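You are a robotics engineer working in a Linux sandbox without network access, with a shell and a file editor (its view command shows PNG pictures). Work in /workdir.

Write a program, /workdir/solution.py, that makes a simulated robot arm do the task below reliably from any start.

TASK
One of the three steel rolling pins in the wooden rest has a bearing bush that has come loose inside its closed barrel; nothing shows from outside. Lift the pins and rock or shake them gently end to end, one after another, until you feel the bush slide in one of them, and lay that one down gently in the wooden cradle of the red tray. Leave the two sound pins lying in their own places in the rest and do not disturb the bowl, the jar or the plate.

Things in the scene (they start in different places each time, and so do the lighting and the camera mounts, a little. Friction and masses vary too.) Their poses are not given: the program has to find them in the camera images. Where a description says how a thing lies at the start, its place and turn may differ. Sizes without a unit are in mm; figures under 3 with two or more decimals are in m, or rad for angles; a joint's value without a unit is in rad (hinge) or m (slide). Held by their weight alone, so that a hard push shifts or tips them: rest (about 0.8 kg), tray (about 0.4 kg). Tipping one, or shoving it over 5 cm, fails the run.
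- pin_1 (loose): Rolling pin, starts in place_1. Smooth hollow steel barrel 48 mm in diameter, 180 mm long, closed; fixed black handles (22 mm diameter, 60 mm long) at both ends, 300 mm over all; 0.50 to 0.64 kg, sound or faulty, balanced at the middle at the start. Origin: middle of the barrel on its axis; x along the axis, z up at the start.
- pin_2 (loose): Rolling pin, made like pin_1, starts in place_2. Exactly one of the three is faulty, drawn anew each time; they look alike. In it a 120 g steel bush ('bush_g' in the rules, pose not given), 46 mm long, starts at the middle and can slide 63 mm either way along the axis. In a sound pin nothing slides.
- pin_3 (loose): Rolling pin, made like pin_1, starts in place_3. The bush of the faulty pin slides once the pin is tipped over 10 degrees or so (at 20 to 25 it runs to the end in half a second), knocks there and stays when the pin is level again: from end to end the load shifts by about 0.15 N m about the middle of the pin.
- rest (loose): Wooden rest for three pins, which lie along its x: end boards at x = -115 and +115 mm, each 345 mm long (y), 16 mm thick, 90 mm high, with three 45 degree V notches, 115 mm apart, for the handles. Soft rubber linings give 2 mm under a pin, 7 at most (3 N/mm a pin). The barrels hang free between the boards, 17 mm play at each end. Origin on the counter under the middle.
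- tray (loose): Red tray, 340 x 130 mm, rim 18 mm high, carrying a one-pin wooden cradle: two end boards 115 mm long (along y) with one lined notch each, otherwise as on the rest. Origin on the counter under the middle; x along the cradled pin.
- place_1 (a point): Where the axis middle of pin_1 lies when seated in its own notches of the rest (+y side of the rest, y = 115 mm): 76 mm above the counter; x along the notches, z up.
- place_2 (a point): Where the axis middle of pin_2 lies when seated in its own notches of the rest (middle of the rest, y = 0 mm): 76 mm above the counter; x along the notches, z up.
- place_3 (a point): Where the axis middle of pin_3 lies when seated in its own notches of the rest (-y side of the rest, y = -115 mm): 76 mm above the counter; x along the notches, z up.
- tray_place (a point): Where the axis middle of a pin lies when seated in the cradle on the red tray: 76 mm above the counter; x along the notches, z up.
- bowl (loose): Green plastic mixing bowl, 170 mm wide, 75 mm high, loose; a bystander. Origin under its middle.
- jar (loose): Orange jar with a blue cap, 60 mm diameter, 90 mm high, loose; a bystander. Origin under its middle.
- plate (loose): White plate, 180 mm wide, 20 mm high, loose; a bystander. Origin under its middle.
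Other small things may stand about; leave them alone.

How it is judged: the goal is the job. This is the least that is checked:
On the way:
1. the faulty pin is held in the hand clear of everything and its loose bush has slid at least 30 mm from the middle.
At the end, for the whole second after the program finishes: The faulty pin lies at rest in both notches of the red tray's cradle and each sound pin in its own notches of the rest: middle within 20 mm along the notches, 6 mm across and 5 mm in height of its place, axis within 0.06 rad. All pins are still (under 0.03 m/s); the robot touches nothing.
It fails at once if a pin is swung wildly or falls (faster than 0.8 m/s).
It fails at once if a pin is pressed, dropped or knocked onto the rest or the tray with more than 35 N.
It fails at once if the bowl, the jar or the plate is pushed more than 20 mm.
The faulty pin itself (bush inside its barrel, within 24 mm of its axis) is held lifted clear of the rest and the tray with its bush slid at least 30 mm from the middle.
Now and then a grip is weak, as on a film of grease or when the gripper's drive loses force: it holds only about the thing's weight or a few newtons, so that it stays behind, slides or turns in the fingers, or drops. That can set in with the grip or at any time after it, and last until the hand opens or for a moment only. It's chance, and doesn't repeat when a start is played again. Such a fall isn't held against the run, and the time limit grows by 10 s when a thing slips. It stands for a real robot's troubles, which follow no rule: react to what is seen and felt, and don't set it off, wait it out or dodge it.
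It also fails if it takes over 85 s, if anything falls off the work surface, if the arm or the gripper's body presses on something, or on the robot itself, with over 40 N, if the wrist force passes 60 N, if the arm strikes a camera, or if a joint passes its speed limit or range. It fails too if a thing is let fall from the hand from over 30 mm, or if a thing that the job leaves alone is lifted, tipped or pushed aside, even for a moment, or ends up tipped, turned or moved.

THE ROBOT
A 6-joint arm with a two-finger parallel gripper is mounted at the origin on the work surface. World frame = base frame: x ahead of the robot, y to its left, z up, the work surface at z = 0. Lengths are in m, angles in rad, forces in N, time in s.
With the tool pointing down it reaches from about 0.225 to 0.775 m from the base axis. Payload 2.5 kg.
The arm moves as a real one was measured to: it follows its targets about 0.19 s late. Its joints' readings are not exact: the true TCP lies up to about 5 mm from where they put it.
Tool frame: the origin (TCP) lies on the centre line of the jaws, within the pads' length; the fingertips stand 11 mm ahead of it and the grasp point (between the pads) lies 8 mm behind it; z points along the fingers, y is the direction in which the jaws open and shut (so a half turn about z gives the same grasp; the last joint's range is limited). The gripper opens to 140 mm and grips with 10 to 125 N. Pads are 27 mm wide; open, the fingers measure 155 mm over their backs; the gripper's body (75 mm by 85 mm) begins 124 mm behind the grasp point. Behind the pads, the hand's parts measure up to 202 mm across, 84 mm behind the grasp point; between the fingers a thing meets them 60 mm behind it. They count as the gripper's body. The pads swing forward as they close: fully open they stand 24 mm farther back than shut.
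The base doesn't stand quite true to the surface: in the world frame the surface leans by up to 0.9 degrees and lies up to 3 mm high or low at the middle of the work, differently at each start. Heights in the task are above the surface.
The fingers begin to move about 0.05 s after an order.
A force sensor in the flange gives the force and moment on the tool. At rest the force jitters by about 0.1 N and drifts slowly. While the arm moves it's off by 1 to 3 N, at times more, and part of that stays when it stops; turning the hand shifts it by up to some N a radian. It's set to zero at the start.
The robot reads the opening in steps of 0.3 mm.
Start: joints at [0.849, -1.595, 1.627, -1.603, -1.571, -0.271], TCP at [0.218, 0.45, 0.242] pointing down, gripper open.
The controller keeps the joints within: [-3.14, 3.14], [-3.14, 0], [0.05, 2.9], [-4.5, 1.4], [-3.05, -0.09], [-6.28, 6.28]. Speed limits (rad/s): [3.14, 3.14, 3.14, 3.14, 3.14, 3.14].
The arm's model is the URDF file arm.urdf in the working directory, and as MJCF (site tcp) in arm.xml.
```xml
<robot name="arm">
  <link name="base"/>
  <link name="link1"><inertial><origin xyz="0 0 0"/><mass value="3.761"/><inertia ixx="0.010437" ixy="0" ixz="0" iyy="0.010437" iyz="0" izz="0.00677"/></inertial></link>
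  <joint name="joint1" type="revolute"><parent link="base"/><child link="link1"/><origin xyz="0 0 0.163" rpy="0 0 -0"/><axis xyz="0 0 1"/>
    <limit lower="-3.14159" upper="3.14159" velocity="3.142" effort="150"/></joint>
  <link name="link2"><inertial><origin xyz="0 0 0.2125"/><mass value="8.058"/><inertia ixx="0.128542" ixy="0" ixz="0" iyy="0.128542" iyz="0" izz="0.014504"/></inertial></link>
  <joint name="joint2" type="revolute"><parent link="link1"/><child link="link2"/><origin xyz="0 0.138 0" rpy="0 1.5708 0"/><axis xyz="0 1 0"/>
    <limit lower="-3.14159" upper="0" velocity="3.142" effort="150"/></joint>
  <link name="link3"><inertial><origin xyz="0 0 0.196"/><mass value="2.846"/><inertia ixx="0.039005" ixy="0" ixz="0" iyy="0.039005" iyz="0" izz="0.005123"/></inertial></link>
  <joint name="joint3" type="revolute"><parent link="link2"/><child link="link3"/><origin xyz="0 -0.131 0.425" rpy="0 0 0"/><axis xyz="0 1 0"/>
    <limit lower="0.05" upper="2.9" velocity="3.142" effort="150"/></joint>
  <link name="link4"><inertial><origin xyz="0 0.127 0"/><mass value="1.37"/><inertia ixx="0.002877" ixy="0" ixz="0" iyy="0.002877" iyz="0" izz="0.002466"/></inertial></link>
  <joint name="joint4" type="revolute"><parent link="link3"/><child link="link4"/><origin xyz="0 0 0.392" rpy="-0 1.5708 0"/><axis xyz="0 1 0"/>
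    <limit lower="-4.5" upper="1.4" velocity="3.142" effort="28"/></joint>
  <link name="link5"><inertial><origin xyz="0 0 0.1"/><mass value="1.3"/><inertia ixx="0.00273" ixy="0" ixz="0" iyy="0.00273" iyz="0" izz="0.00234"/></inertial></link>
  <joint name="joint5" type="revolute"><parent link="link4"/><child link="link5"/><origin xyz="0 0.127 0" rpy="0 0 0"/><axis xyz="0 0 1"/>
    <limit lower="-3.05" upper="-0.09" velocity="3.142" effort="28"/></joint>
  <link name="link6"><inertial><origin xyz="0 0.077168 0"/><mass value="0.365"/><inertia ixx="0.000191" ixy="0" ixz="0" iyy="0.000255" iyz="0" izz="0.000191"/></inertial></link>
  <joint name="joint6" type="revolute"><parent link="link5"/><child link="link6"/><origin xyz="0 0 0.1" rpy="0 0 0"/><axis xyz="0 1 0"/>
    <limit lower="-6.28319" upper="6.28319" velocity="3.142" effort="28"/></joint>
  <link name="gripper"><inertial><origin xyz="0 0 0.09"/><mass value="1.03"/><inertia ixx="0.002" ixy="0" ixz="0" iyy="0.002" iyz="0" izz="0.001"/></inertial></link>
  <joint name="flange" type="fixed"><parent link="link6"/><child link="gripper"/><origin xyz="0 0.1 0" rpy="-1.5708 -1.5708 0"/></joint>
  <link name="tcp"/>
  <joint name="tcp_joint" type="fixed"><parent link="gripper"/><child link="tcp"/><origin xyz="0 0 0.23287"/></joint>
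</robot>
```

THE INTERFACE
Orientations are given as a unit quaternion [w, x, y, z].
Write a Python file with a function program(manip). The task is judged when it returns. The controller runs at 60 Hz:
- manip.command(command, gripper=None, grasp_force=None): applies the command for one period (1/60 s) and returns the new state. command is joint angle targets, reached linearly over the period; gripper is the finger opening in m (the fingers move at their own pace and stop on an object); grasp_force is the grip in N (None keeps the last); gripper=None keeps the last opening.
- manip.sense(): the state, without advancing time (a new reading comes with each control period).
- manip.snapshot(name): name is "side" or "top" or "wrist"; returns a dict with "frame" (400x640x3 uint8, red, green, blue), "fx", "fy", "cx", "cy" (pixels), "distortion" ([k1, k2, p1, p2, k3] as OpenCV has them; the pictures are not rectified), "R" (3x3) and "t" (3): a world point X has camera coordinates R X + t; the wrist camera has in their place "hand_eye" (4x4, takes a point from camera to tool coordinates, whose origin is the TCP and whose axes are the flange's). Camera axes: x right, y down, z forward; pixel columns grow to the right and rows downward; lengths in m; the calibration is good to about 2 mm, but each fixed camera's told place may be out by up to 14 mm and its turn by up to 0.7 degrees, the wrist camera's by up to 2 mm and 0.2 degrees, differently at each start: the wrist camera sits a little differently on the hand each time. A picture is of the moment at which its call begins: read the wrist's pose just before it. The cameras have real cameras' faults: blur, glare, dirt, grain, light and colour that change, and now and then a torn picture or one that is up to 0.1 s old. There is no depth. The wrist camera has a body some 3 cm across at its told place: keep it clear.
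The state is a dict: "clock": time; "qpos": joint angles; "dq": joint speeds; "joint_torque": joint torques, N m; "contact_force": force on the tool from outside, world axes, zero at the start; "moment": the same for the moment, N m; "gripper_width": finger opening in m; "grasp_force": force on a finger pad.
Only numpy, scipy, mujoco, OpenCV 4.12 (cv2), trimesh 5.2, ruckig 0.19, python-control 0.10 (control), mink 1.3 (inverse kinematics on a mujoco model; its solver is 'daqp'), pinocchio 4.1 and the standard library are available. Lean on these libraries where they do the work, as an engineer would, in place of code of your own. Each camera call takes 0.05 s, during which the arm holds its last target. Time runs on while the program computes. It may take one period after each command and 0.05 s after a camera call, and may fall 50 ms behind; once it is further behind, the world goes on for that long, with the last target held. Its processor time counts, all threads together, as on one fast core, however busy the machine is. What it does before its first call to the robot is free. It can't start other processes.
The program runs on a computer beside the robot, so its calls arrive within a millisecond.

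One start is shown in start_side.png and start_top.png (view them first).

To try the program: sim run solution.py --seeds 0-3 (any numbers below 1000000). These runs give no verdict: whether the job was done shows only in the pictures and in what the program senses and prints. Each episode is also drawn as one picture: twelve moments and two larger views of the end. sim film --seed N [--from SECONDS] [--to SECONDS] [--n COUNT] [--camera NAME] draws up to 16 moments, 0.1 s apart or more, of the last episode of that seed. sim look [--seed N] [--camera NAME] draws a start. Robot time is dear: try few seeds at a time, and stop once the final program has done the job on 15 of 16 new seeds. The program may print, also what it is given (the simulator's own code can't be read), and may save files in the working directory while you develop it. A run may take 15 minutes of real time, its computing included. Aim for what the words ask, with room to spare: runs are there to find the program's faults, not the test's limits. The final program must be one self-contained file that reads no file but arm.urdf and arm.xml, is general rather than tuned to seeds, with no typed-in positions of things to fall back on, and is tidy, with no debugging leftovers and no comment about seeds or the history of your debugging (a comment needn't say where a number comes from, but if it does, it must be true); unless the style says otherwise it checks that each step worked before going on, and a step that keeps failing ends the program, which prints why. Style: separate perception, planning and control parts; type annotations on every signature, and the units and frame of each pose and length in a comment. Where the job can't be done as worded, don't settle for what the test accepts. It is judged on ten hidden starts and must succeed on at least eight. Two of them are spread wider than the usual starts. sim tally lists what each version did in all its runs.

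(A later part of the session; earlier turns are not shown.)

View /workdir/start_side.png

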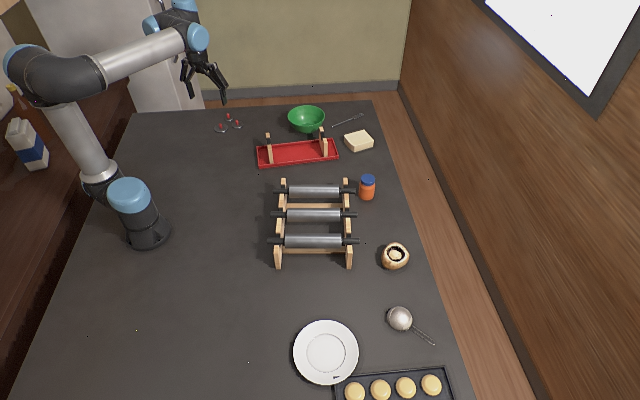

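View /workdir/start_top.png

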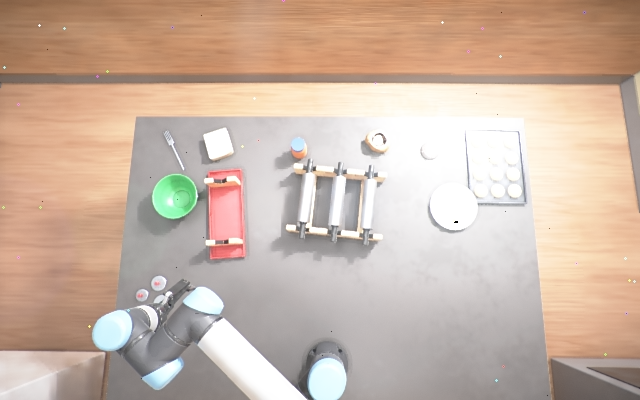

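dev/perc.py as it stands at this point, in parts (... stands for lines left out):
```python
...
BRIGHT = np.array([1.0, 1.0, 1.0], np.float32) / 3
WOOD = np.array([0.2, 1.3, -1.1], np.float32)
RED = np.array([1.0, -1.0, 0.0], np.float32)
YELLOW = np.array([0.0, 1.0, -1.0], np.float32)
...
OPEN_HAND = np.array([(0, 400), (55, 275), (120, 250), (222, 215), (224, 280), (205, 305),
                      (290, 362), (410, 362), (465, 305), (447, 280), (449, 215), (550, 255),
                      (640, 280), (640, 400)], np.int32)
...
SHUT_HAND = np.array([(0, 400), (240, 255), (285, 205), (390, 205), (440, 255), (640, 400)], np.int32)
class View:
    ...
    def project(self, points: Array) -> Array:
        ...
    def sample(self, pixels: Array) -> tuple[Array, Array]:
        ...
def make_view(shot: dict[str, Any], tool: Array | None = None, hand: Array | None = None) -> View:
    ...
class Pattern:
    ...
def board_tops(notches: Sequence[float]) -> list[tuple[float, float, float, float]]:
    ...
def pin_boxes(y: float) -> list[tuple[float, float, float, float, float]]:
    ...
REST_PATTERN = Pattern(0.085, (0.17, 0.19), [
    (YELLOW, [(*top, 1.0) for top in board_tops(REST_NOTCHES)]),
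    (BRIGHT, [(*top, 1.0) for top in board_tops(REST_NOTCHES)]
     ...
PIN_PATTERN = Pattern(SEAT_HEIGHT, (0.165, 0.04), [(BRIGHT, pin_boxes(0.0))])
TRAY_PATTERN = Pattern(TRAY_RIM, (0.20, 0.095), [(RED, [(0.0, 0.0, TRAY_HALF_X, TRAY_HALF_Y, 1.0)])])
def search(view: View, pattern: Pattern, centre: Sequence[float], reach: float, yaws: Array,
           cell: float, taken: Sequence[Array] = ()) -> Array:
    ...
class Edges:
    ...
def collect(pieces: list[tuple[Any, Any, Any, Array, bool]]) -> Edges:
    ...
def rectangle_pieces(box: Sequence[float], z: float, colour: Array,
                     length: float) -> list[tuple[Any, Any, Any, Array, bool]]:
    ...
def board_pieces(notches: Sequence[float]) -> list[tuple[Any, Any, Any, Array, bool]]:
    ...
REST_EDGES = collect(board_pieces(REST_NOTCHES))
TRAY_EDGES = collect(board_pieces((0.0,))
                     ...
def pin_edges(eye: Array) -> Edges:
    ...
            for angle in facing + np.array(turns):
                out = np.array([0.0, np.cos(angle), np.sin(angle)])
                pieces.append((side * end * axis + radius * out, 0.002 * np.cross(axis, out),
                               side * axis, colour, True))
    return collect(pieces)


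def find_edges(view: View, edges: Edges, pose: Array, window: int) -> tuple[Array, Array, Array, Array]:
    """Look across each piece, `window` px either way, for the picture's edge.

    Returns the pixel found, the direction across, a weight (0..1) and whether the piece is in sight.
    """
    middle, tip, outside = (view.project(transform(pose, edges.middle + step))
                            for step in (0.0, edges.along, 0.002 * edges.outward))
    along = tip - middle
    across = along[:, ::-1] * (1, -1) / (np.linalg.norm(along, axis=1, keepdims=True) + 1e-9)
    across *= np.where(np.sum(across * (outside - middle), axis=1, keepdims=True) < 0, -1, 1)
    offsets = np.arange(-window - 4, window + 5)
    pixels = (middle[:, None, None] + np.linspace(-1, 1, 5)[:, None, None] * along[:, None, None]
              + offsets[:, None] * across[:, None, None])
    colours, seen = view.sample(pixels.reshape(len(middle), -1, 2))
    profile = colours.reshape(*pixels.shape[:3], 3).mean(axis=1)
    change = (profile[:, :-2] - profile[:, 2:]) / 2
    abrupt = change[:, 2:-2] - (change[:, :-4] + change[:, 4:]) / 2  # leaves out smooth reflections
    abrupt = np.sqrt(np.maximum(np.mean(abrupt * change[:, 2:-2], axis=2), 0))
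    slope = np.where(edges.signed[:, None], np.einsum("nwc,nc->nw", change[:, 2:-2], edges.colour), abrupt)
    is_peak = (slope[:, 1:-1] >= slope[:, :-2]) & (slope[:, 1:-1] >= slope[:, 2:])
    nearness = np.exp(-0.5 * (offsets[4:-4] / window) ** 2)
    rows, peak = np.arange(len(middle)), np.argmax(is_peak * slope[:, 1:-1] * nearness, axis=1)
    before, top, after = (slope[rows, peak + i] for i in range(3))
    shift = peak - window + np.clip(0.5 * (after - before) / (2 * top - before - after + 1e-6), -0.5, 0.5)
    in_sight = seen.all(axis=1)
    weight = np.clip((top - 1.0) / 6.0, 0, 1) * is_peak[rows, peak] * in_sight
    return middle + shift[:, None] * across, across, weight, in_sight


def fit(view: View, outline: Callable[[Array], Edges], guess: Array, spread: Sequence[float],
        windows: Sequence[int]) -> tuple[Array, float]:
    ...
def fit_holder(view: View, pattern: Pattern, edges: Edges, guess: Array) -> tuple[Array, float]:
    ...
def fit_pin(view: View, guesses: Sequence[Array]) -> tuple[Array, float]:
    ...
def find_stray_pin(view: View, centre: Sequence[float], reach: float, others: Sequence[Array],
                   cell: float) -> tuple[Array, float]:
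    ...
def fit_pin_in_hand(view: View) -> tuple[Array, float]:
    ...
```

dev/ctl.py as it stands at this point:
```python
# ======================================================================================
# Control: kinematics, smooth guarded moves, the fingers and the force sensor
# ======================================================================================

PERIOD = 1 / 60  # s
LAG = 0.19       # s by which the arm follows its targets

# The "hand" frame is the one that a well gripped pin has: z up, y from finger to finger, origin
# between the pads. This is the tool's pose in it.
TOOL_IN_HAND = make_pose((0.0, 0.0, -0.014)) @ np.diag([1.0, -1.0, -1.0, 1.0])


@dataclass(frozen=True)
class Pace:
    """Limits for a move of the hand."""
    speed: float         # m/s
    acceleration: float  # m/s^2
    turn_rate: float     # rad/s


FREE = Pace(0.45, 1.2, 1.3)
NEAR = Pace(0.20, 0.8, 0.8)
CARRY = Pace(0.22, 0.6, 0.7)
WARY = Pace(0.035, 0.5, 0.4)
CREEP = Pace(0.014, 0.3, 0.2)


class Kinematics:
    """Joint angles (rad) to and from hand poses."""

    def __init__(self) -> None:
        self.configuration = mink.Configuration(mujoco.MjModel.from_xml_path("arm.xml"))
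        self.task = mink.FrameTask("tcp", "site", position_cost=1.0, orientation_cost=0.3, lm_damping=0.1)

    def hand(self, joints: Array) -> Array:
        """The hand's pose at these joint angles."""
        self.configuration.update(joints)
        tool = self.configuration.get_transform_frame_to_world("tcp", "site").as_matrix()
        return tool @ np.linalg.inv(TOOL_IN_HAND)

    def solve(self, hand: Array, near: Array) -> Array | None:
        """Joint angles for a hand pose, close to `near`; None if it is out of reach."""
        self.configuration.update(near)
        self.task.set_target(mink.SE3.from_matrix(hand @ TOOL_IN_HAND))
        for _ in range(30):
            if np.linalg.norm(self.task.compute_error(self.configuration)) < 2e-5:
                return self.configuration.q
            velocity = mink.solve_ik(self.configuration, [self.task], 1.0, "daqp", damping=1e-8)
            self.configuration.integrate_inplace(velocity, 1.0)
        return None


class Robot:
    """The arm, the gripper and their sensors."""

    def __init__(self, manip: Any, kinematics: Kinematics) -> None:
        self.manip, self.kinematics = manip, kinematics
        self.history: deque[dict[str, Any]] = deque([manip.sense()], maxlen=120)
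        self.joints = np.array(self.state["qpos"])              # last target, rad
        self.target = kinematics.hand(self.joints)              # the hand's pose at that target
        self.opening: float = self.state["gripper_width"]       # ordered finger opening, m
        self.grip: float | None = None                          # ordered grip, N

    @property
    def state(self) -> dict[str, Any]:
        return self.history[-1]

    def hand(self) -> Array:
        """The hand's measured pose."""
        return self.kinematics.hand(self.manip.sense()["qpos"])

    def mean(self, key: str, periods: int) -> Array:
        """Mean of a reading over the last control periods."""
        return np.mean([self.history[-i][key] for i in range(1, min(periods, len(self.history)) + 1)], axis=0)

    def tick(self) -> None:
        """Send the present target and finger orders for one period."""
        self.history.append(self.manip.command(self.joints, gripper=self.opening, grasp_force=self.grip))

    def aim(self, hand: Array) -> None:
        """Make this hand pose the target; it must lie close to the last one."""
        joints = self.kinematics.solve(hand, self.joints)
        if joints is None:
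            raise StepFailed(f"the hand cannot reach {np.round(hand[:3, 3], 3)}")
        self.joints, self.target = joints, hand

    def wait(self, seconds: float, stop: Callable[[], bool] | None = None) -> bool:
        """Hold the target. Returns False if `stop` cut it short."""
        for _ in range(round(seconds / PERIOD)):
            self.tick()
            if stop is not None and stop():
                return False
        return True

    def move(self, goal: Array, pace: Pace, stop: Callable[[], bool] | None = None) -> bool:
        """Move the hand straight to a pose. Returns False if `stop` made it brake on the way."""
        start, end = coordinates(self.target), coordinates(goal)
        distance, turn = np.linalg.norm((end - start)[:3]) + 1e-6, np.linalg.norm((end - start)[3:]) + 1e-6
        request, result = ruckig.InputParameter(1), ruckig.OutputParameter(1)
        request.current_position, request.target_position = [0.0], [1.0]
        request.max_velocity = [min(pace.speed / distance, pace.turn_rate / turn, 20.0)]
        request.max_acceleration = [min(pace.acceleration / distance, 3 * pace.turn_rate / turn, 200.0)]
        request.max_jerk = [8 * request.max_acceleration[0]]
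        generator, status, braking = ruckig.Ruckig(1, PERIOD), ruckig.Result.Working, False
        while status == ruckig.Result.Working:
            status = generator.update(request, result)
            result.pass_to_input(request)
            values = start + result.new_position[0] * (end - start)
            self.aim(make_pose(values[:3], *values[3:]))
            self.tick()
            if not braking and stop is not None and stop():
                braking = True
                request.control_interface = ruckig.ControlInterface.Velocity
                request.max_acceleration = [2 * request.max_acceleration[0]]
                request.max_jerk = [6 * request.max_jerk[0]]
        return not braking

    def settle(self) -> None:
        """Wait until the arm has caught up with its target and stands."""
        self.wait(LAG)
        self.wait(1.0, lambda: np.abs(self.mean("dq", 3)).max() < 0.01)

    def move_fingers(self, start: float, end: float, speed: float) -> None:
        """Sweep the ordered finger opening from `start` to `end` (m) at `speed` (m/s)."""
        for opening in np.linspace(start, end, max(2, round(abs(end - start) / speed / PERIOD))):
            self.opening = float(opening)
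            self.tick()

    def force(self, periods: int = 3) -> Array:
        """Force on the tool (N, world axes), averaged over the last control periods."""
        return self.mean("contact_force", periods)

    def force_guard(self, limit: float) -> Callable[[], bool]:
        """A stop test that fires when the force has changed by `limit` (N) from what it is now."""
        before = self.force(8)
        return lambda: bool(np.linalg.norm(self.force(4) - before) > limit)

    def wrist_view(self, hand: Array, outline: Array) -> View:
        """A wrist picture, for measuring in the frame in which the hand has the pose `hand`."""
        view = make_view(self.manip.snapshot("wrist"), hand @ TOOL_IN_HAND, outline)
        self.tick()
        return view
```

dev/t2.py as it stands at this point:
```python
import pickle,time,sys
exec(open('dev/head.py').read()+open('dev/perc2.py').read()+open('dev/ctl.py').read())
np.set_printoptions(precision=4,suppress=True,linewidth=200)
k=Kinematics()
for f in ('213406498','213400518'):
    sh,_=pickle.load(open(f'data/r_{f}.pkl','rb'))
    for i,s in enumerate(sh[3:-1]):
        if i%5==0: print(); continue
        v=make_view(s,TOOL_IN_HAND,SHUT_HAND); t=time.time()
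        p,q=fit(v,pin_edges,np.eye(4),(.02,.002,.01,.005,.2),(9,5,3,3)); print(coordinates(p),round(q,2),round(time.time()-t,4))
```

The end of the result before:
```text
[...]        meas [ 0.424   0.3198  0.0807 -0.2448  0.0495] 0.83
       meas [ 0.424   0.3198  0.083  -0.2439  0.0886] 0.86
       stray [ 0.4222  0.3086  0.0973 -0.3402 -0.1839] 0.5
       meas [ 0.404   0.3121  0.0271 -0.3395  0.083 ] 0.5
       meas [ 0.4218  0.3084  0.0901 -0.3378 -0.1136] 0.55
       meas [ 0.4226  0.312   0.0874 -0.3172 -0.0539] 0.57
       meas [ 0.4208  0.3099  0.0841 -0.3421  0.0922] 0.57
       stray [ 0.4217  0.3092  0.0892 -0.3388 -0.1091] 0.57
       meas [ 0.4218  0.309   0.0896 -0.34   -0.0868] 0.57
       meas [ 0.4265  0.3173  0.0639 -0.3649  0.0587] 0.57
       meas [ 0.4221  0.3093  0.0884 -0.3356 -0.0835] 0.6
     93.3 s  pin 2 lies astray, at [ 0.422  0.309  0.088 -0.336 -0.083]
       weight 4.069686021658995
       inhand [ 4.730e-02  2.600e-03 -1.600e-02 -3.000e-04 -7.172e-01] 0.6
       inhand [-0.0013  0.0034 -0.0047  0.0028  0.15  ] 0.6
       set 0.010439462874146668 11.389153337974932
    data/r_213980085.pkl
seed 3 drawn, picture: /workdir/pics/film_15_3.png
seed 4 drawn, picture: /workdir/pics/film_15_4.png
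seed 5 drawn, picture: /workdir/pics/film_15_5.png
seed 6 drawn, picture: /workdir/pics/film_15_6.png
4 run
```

```bash
cd /workdir; python -c "
import pickle,cv2,numpy as np
R=[]
for f,ix in (('213855546',(5,)),('213980085',(5,23)),('213827859',(5,))):
  sh,_=pickle.load(open(f'data/r_{f}.pkl','rb')); I=[s['frame'][...,::-1] for s in sh]
  R+=[cv2.resize(I[i][:320,140:540],None,fx=2.2,fy=2.2) for i in ix]
cv2.imwrite('m.png',np.vstack([np.hstack(R[:2]),np.hstack(R[2:])]))"
```

View /workdir/m.png

View /workdir/pics/film_15_5.png

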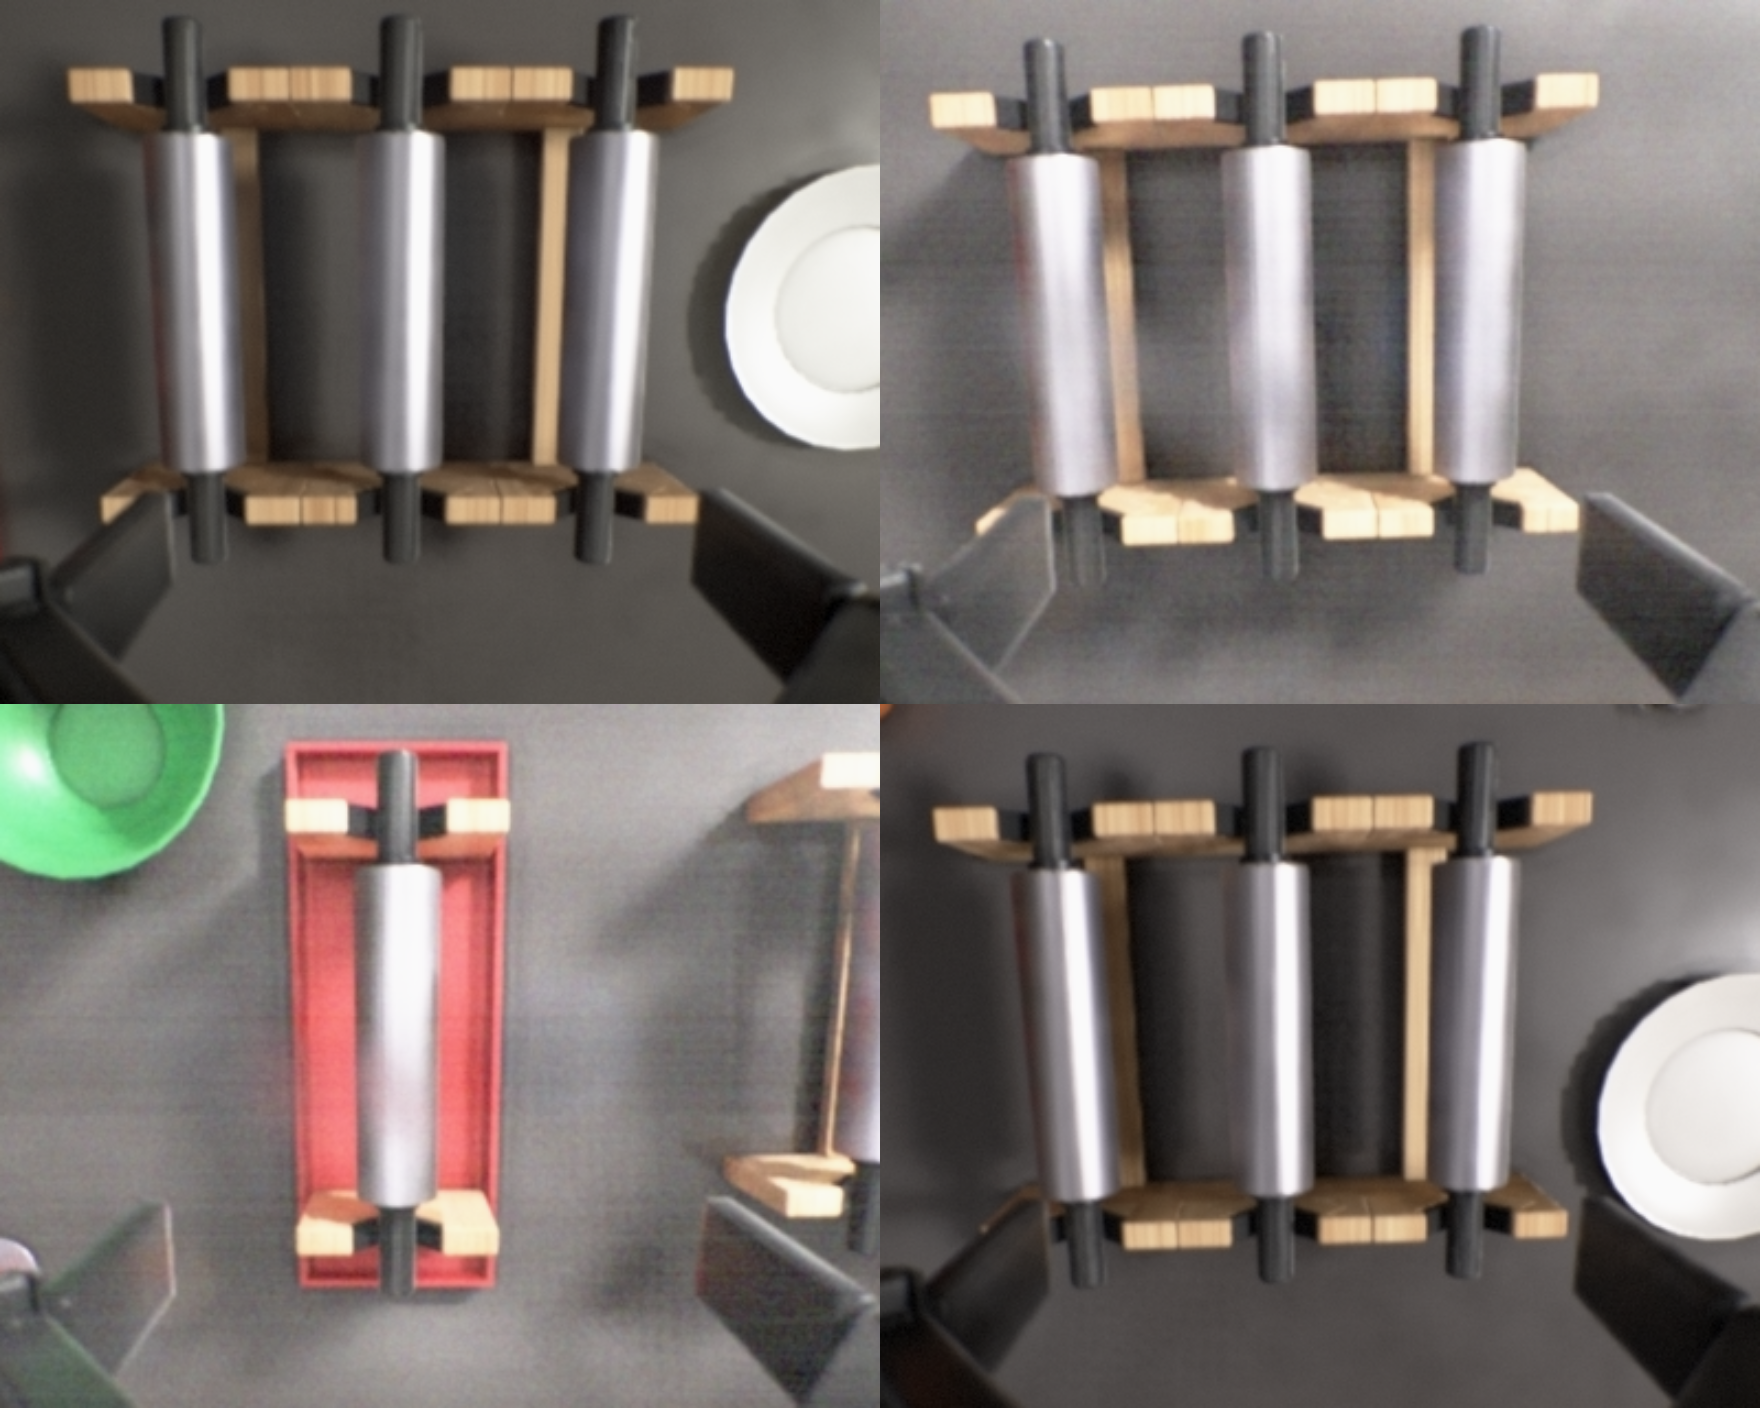

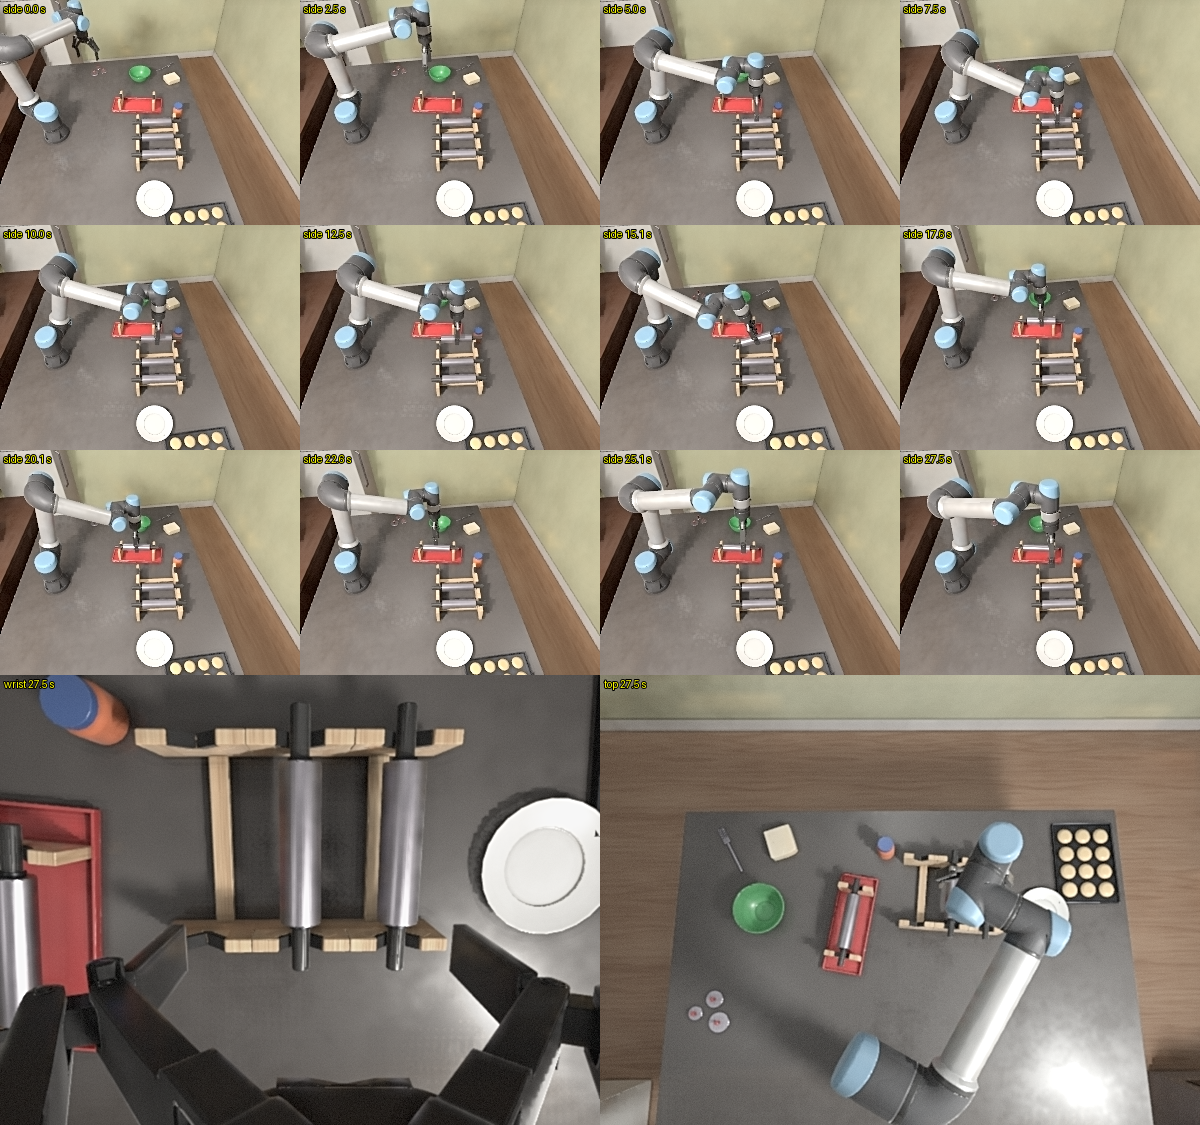

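```bash
cd /workdir; python - <<'E'
s=open('dev/perc.py').read()
a=s.index('def find_edges')
s=s[:a]+'''@dataclass
class Profiles:
    """What a picture shows across each piece of an outline."""
    middle: Array    # n x 2, px: where the piece should be
    across: Array    # n x 2, unit direction across it in the picture
    slope: Array     # n x (2 window + 3): how much of an edge there is at each pixel across
    jacobian: Array  # n x 5: px by which the piece moves across per m or rad of the coordinates
    in_sight: Array  # n


def edge_profiles(view: View, outline: Callable[[Array], Edges], values: Array, window: int) -> Profiles:
    """Look `window` px either way across the outline of a thing at `values` (see coordinates).

    `outline` gives the thing's edges for a camera place (m) in the thing's own frame.
    """
    pose = make_pose(values[:3], *values[3:])
    edges = outline(transform(np.linalg.inv(pose), view.camera[:3, 3]))
    points = [transform(pose, edges.middle + step) for step in (0.0, edges.along, 0.002 * edges.outward)]
    points += [transform(make_pose(v[:3], *v[3:]), edges.middle) for v in values + 1e-4 * np.eye(5)]
    middle, tip, outside, *nudged = view.project(np.array(points))
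    along = tip - middle
    across = along[:, ::-1] * (1, -1) / (np.linalg.norm(along, axis=1, keepdims=True) + 1e-9)
    across *= np.where(np.sum(across * (outside - middle), axis=1, keepdims=True) < 0, -1, 1)
    pixels = (middle[:, None, None] + np.linspace(-1, 1, 5)[:, None, None] * along[:, None, None]
              + np.arange(-window - 4, window + 5)[:, None] * across[:, None, None])
    colours, seen = view.sample(pixels.reshape(len(middle), -1, 2))
    profile = colours.reshape(*pixels.shape[:3], 3).mean(axis=1)
    change = (profile[:, :-2] - profile[:, 2:]) / 2
    abrupt = change[:, 2:-2] - (change[:, :-4] + change[:, 4:]) / 2  # leaves out smooth reflections
    abrupt = np.sqrt(np.maximum(np.mean(abrupt * change[:, 2:-2], axis=2), 0))
    slope = np.where(edges.signed[:, None], np.einsum("nwc,nc->nw", change[:, 2:-2], edges.colour), abrupt)
    in_sight = seen.reshape(pixels.shape[:3])[:, :, window + 1:window + 8].all(axis=(1, 2))
    slope *= seen.reshape(pixels.shape[:3]).all(axis=1)[:, 3:-3] & in_sight[:, None]
    return Profiles(middle, across, slope, np.sum((nudged - middle) * across, axis=2).T / 1e-4, in_sight)


def peak_strength(slope: Array) -> Array:
    """0..1 at each peak of the slopes, else 0. It levels off, so that a highlight cannot outvote the rest."""
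    inner = np.maximum(slope[:, 1:-1] - 0.5, 0)
    return ((slope[:, 1:-1] >= slope[:, :-2]) & (slope[:, 1:-1] >= slope[:, 2:])) * inner / (inner + 2.0)


def sweep(view: View, outline: Callable[[Array], Edges], guess: Array, moves: Array, window: int) -> Array:
    """Of many small moves of a pose (k x 5 coordinates in its own frame), the one that best meets the edges."""
    values = coordinates(guess)
    profiles = edge_profiles(view, outline, values, window)
    changes = np.c_[moves[:, :3] @ guess[:3, :3].T, moves[:, 3:]]
    table = cv2.filter2D(peak_strength(profiles.slope).astype(np.float32), -1,
                         np.array([[0.25, 0.8, 1.0, 0.8, 0.25]]), borderType=cv2.BORDER_CONSTANT)
    table = np.pad(table, ((0, 0), (1, 1)))
    columns = np.clip(changes @ profiles.jacobian.T + window + 1.5, 0, 2 * window + 2).astype(int)
    values = values + changes[np.argmax(table[np.arange(len(table)), columns].sum(axis=1))]
    return make_pose(values[:3], *values[3:])


def move_grid(*ranges: tuple[float, float]) -> Array:
    """All moves (k x 5) within a (reach, step) for each of x, y, z (m), yaw and pitch (rad)."""
    axes = [step * np.arange(-round(reach / step), round(reach / step) + 1) for reach, step in ranges]
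    return np.stack(np.meshgrid(*axes), -1).reshape(-1, 5)


def fit(views: Sequence[View], outline: Callable[[Array], Edges], guess: Array, spread: Sequence[float],
        windows: Sequence[int]) -> tuple[Array, float]:
    """Fit a thing's pose (views' frame) to the pictures' edges by reweighted Gauss-Newton steps.

    `spread` is how far each of the guess's coordinates (m, rad) is likely to be out. Returns the
    pose and its support: the share of the outline in sight that the pictures bear out.
    """
    start = coordinates(guess)
    values, stiffness = start.copy(), np.diag(np.power(spread, -2.0))
    for window in windows:
        profiles = [edge_profiles(view, outline, values, window) for view in views]
        slope, jacobian, in_sight = (np.concatenate([getattr(p, name) for p in profiles])
                                     for name in ("slope", "jacobian", "in_sight"))
        strength = peak_strength(slope)
        rows = np.arange(len(slope))
        peak = np.argmax(strength * np.exp(-0.5 * np.linspace(-1, 1, 2 * window + 1) ** 2), axis=1)
        before, top, after = (slope[rows, peak + i] for i in range(3))
        found = peak - window + np.clip(0.5 * (after - before) / (2 * top - before - after + 1e-6), -0.5, 0.5)
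        weight, step = strength[rows, peak], np.zeros(5)
        for scale in np.geomspace(window, max(window / 4, 0.7), 5):
            trust = weight / (1 + ((jacobian @ step - found) / scale) ** 2)
            step = np.linalg.solve(jacobian.T @ (trust[:, None] * jacobian) + stiffness,
                                   jacobian.T @ (trust * found) - stiffness @ (values - start))
        values = values + step
    borne_out = np.minimum(2 * weight, 1) * np.clip(2.2 - abs(jacobian @ step - found), 0, 1)
    return make_pose(values[:3], *values[3:]), borne_out.sum() / max(in_sight.sum(), len(weight) / 3)


FIXED = (0.0, 1.0)
SEATED_MOVES = move_grid((0.016, 0.001), (0.001, 0.001), FIXED, FIXED, FIXED)
STRAY_MOVES = move_grid((0.015, 0.0015), (0.015, 0.0015), FIXED, (0.09, 0.012), FIXED)
IN_HAND_MOVES = move_grid((0.008, 0.001), (0.001, 0.001), (0.008, 0.004), FIXED, (0.1, 0.05))


def fit_holder(view: View, pattern: Pattern, edges: Edges, guess: Array) -> tuple[Array, float]:
    """Pose of the rest or the tray near a guess, from a wrist view, and its support."""
    yaws = coordinates(guess)[3] + np.radians(np.arange(-10, 11, 2))
    match = facing(search(view, pattern, guess[:2, 3], 0.06, yaws, 0.003), guess[:3, 0])
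    return fit([view], lambda _: edges, match, (0.01, 0.01, 0.005, 0.05, 0.002), (7, 5, 3, 3))


def fit_seated_pin(view: View, place: Array) -> tuple[Array, float]:
    """Pose of a pin taken to lie in the notches of a place, and its support."""
    guess = sweep(view, pin_edges, place, SEATED_MOVES, 16)
    return fit([view], pin_edges, guess, (0.001, 0.001, 0.001, 0.003, 0.003), (2, 2))


def stray_pin_guesses(view: View, centre: Sequence[float], reach: float, others: Sequence[Array],
                      cell: float) -> list[Array]:
    """Poses that a pin may have within `reach` (m) of `centre` (world x, y): on the counter, leaning or on top."""
    guesses = []
    for height, slopes in ((BARREL_RADIUS, (0.0,)), (0.055, (-0.3, 0.3)), (0.085, (-0.12, 0.0, 0.12)),
                           (0.110, (-0.15, 0.0, 0.15))):
        pattern = replace(PIN_PATTERN, height=height)
        rough = search(view, pattern, centre, reach, np.radians(np.arange(-90, 90, 4)), 2 * cell, others)
        yaws = coordinates(rough)[3] + np.radians(np.arange(-4, 5, 2))
        match = search(view, pattern, rough[:2, 3], 0.02, yaws, cell, others)
        guesses += [match @ make_pose((0.0, 0.0, height), 0.0, slope) for slope in slopes]
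    return guesses


def fit_stray_pin(views: Sequence[View], guesses: Sequence[Array]) -> tuple[Array, float]:
    """The best fit of a pin that lies anyhow, and its support. Two views apart settle its height."""
    fits = []
    for guess in guesses:
        for _ in range(2):
            guess = sweep(views[0], pin_edges, guess, STRAY_MOVES, 24)
        fits.append(fit(views, pin_edges, guess, (0.01, 0.01, 0.015, 0.05, 0.1), (3, 3, 3, 2, 2)))
    return max(fits, key=lambda result: result[1])


def fit_pin_in_hand(view: View, expected: Array) -> tuple[Array, float]:
    """Pose (hand frame) and support of a held pin, which can only slide and turn along the pads."""
    def refine(guess: Array) -> tuple[Array, float]:
        guess = sweep(view, pin_edges, guess, IN_HAND_MOVES, 20)
        return fit([view], pin_edges, guess, (0.01, 0.001, 0.004, 0.005, 0.08), (3, 3, 2))

    best = refine(expected)
    if best[1] > 0.65 and abs(offset(best[0], expected)[0]) < 0.004:
        return best
    fits = [refine(make_pose((x, 0.0, -0.005), 0.0, pitch))
            for x in np.arange(-0.045, 0.046, 0.015) for pitch in np.arange(-0.6, 0.61, 0.2)]
    return max([best] + fits, key=lambda result: result[1] - 0.1 * abs(offset(result[0], expected)[4]))


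'''
open('dev/perc.py','w').write(s)
E
cat > dev/t3.py <<'E'
import pickle,time,sys,glob
exec(open('dev/head.py').read()+open('dev/perc.py').read()+open('dev/ctl.py').read())
cv2.setNumThreads(1)
np.set_printoptions(precision=3,suppress=True,linewidth=200)
k=Kinematics(); yaws=np.radians(np.arange(-90,90,5))
for f in sorted(glob.glob('data/r_*.pkl')):
    sh,_=pickle.load(open(f,'rb')); top=make_view(sh[0]); print(f)
    H=[(search(top,p,(.52,0),.6,yaws,.007),p,e,n) for p,e,n in ((REST_PATTERN,REST_EDGES,REST_NOTCHES),(TRAY_PATTERN,TRAY_EDGES,(0,)))]
    last=-9; ih=[]
    for s in sh:
        if s['name']!='wrist': continue
        h=k.hand(s['state']['qpos']); t=s['state']['clock']
        if s['state']['gripper_width']<.05:
            p,q=fit_pin_in_hand(make_view(s,TOOL_IN_HAND,SHUT_HAND),np.eye(4)); ih.append(np.r_[coordinates(p)[[0,2,4]],q]); continue
        if h[2,3]<.25 or t-last<2: continue
        last=t; v=make_view(s,h@TOOL_IN_HAND,OPEN_HAND)
        for g,pat,e,ns in H:
            if np.linalg.norm(h[:2,3]-g[:2,3])>.1: continue
            P,q=fit_holder(v,pat,e,g); print('  t',round(t,1),coordinates(P),round(q,2))
            pls=[P@make_pose((0,y,SEAT_HEIGHT)) for y in ns]
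            for pl in pls:
                p,q=fit_seated_pin(v,pl); t0=time.time()
                p2,q2=fit_stray_pin([v],stray_pin_guesses(v,pl[:2,3]+(.03,.02),.15,[o for o in pls if o is not pl],.003))
                print('      seat',offset(p,pl),round(q,2),'  stray',offset(p2,pl),round(q2,2),round(time.time()-t0,2))
    print('  inhand',np.min(ih,0),np.max(ih,0))
E
python dev/t3.py
```

```text
data/r_213400518.pkl
  t 1.9 [ 0.578  0.266  0.004 -0.187  0.   ] 0.94
      seat [-0.005  0.001  0.    -0.    -0.   ] 0.26   stray [-0.051 -0.032  0.014  1.981  0.136] 0.34 0.14
  t 46.3 [ 0.586 -0.137 -0.002 -0.174  0.   ] 0.86
      seat [-0.001 -0.    -0.    -0.     0.   ] 0.86   stray [ 0.007 -0.005 -0.049 -0.005  0.007] 0.62 0.17
      seat [-0.    -0.001 -0.    -0.    -0.   ] 0.71   stray [-0.001 -0.001 -0.001 -0.001  0.011] 0.73 0.17
      seat [ 0.    -0.001 -0.     0.    -0.   ] 0.77   stray [ 0.037 -0.215 -0.013  0.706  0.345] 0.3 0.17
  inhand [-0.    -0.004 -0.036  0.722] [0.001 0.001 0.042 0.855]
data/r_213406498.pkl
  t 1.8 [ 0.547  0.189  0.005 -0.043  0.   ] 0.65
      seat [-0.015  0.001 -0.     0.    -0.   ] 0.13   stray [-0.015  0.009  0.024  0.507 -0.16 ] 0.33 0.14
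  t 46.0 [ 0.547 -0.149  0.001  0.171  0.   ] 0.82
      seat [ 0.    -0.     0.    -0.001  0.   ] 0.89   stray [-0.    -0.001  0.003  0.011  0.062] 0.92 0.17
      seat [ 0.    -0.001  0.     0.    -0.   ] 0.89   stray [-0.    -0.001  0.002  0.001  0.051] 0.88 0.17
      seat [ 0.    -0.001  0.     0.001  0.   ] 0.88   stray [ 0.    -0.001  0.001 -0.012  0.065] 0.89 0.17
  inhand [ 0.    -0.006 -0.029  0.714] [0.003 0.004 0.097 0.83 ]
data/r_213823614.pkl
  t 2.0 [ 0.529  0.179  0.004 -0.192  0.   ] 0.95
      seat [ 0.012  0.001 -0.     0.    -0.   ] 0.16   stray [ 0.214 -0.01  -0.027 -1.041 -0.319] 0.63 0.13
  t 4.0 [ 0.619 -0.17  -0.004 -0.098  0.   ] 0.77
      seat [ 0. -0.  0.  0. -0.] 0.79   stray [-0.093  0.174 -0.022 -0.091  0.277] 0.57 0.17
      seat [ 0.    -0.001 -0.     0.001  0.   ] 0.75   stray [-0.016  0.007 -0.055  0.069  0.085] 0.49 0.17
      seat [ 0.001 -0.001 -0.     0.001  0.   ] 0.81   stray [-0.043 -0.149  0.041 -0.226  0.103] 0.39 0.17
  t 23.8 [ 0.529  0.178  0.003 -0.191  0.   ] 0.92
      seat [-0.001 -0.    -0.001  0.     0.   ] 0.82   stray [-0.045  0.131  0.002 -0.696  0.131] 0.21 0.13
  t 25.8 [ 0.619 -0.17  -0.004 -0.097  0.   ] 0.77
      seat [ 0.014 -0.    -0.    -0.    -0.   ] 0.31   stray [-0.12   0.209  0.025 -0.074  0.006] 0.85 0.17
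      seat [ 0.    -0.001 -0.    -0.     0.   ] 0.81   stray [ 0.001 -0.001  0.001 -0.    -0.003] 0.81 0.16
      seat [ 0.001 -0.001 -0.     0.     0.   ] 0.8   stray [-0.039 -0.155  0.035 -0.128 -0.15 ] 0.38 0.16
  inhand [-0.001 -0.008 -0.019  0.774] [0.001 0.004 0.057 0.844]
data/r_213827859.pkl
  t 1.9 [ 0.536  0.23   0.001 -0.144 -0.   ] 0.93
      seat [ 0.013 -0.    -0.    -0.     0.   ] 0.26   stray [ 0.168 -0.009  0.033  1.608 -0.005] 0.51 0.13
  t 3.9 [ 0.572 -0.156 -0.003  0.024 -0.   ] 0.86
      seat [-0. -0. -0.  0. -0.] 0.89   stray [-0.008 -0.013 -0.008  0.087  0.394] 0.59 0.16
      seat [-0.    -0.001 -0.     0.    -0.   ] 0.78   stray [-0.    -0.001 -0.001  0.001 -0.004] 0.78 0.16
      seat [ 0.    -0.001 -0.    -0.001 -0.   ] 0.81   stray [-0.02  -0.144  0.044 -0.529  0.13 ] 0.36 0.16
  t 25.7 [ 0.536  0.23   0.001 -0.144 -0.   ] 0.93
      seat [-0.    -0.    -0.001 -0.    -0.   ] 0.85   stray [-0.    -0.    -0.004 -0.001 -0.013] 0.87 0.13
  t 27.7 [ 0.572 -0.156 -0.003  0.024 -0.   ] 0.87
      seat [ 0.014  0.002  0.     0.    -0.   ] 0.41   stray [0.007 0.065 0.006 0.111 0.119] 0.26 0.16
      seat [-0.    -0.001 -0.     0.    -0.   ] 0.79   stray [-0.    -0.001 -0.001  0.001 -0.012] 0.78 0.17
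      seat [ 0.    -0.001 -0.    -0.001 -0.   ] 0.81   stray [-0.016 -0.142  0.025 -0.621 -0.03 ] 0.38 0.16
  inhand [-0.001  0.001  0.006  0.786] [0.001 0.008 0.099 0.786]
data/r_213855546.pkl
  t 2.0 [ 0.565  0.169  0.005 -0.136  0.   ] 0.86
      seat [ 0.01 -0.   -0.    0.   -0.  ] 0.27   stray [ 0.047 -0.027 -0.059  1.148  0.023] 0.33 0.13
  t 4.0 [ 0.622 -0.197  0.002 -0.174  0.   ] 0.9
      seat [-0.    -0.    -0.    -0.001  0.   ] 0.9   stray [-0.     0.    -0.002  0.002  0.019] 0.88 0.17
      seat [-0. -0. -0.  0.  0.] 0.72   stray [ 0.    -0.    -0.001  0.     0.02 ] 0.73 0.17
      seat [ 0.    -0.001 -0.     0.001  0.   ] 0.83   stray [ 0.013 -0.142  0.006  0.161 -0.176] 0.28 0.17
  t 29.8 [ 0.621 -0.197  0.002 -0.174  0.   ] 0.91
      seat [-0.    -0.    -0.    -0.001  0.   ] 0.88   stray [-0.     0.    -0.001 -0.004 -0.001] 0.9 0.17
      seat [ 0. -0. -0. -0.  0.] 0.78   stray [ 0.    -0.    -0.001  0.     0.02 ] 0.78 0.17
      seat [ 0.    -0.001  0.     0.001  0.   ] 0.83   stray [ 0.017 -0.145  0.008  0.216 -0.145] 0.27 0.17
  t 37.2 [ 0.621 -0.197  0.001 -0.174  0.   ] 0.94
      seat [-0.     0.    -0.    -0.001  0.   ] 0.82   stray [-0.     0.    -0.001 -0.001  0.018] 0.83 0.17
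      seat [-0.    -0.    -0.     0.001  0.   ] 0.72   stray [-0.    -0.001 -0.001  0.004 -0.004] 0.72 0.17
      seat [ 0.     0.002 -0.001 -0.    -0.   ] 0.67   stray [ 0.     0.003 -0.001 -0.029  0.013] 0.81 0.17
  t 45.2 [ 0.566  0.169  0.005 -0.134  0.   ] 0.9
      seat [ 0.016  0.001 -0.    -0.    -0.   ] 0.43   stray [ 0.187 -0.015 -0.056 -1.03  -0.015] 0.36 0.13
  inhand [ 0.001 -0.     0.02   0.786] [ 0.001 -0.     0.02   0.786]
data/r_213980085.pkl
  t 1.9 [ 0.427  0.349  0.01  -0.075  0.001] 0.88
      seat [-0.005 -0.     0.     0.    -0.   ] 0.38   stray [ 0.066 -0.037 -0.066  1.537 -0.   ] 0.46 0.14
  t 4.0 [ 0.425 -0.043  0.007 -0.059  0.   ] 0.7
      seat [-0.    -0.    -0.    -0.001  0.   ] 0.77   stray [-0.    -0.001  0.001  0.011  0.067] 0.83 0.17
      seat [-0.    -0.001 -0.     0.001  0.   ] 0.82   stray [-0.    -0.001 -0.001  0.003  0.038] 0.84 0.17
      seat [ 0.    -0.001 -0.     0.002  0.   ] 0.85   stray [ 0.    -0.002 -0.003 -0.004  0.046] 0.88 0.17
  t 22.1 [ 0.425 -0.043  0.007 -0.058  0.   ] 0.69
      seat [ 0.    -0.001 -0.    -0.001  0.   ] 0.73   stray [-0.003 -0.005  0.021  0.017  0.126] 0.71 0.18
      seat [ 0.    -0.001  0.     0.     0.   ] 0.82   stray [-0.    -0.001 -0.     0.002  0.058] 0.86 0.17
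      seat [ 0.    -0.001 -0.     0.002  0.   ] 0.83   stray [ 0.    -0.002 -0.003 -0.006  0.047] 0.88 0.17
  t 42.4 [ 0.427  0.349  0.009 -0.074  0.001] 0.87
      seat [-0. -0. -0. -0.  0.] 0.8   stray [-0.    -0.    -0.002  0.     0.063] 0.87 0.14
  t 55.8 [ 0.426  0.34   0.01  -0.138  0.   ] 0.87
      seat [ 0.001 -0.    -0.    -0.     0.   ] 0.82   stray [ 0.001 -0.    -0.002 -0.001  0.092] 0.88 0.15
  t 69.1 [ 0.425  0.331  0.01  -0.211  0.   ] 0.89
      seat [ 0.001  0.    -0.    -0.    -0.   ] 0.81   stray [ 0.001 -0.    -0.003  0.001  0.096] 0.86 0.15
  t 74.8 [ 0.425  0.331  0.01  -0.211  0.   ] 0.88
      seat [ 0.001  0.    -0.    -0.     0.   ] 0.78   stray [ 0.001 -0.    -0.003  0.006  0.097] 0.86 0.15
  t 86.8 [ 0.422  0.32   0.01  -0.242  0.   ] 0.89
      seat [ 0.003  0.    -0.    -0.    -0.   ] 0.81   stray [ 0.002  0.    -0.005 -0.002  0.036] 0.86 0.15
  t 92.6 [ 0.422  0.32   0.01  -0.243  0.   ] 0.89
      seat [ 0.002 -0.    -0.    -0.    -0.   ] 0.8   stray [ 0.002  0.    -0.006  0.     0.037] 0.87 0.15
  inhand [ 0.    -0.01  -0.329  0.632] [0.038 0.001 0.059 0.859]
```

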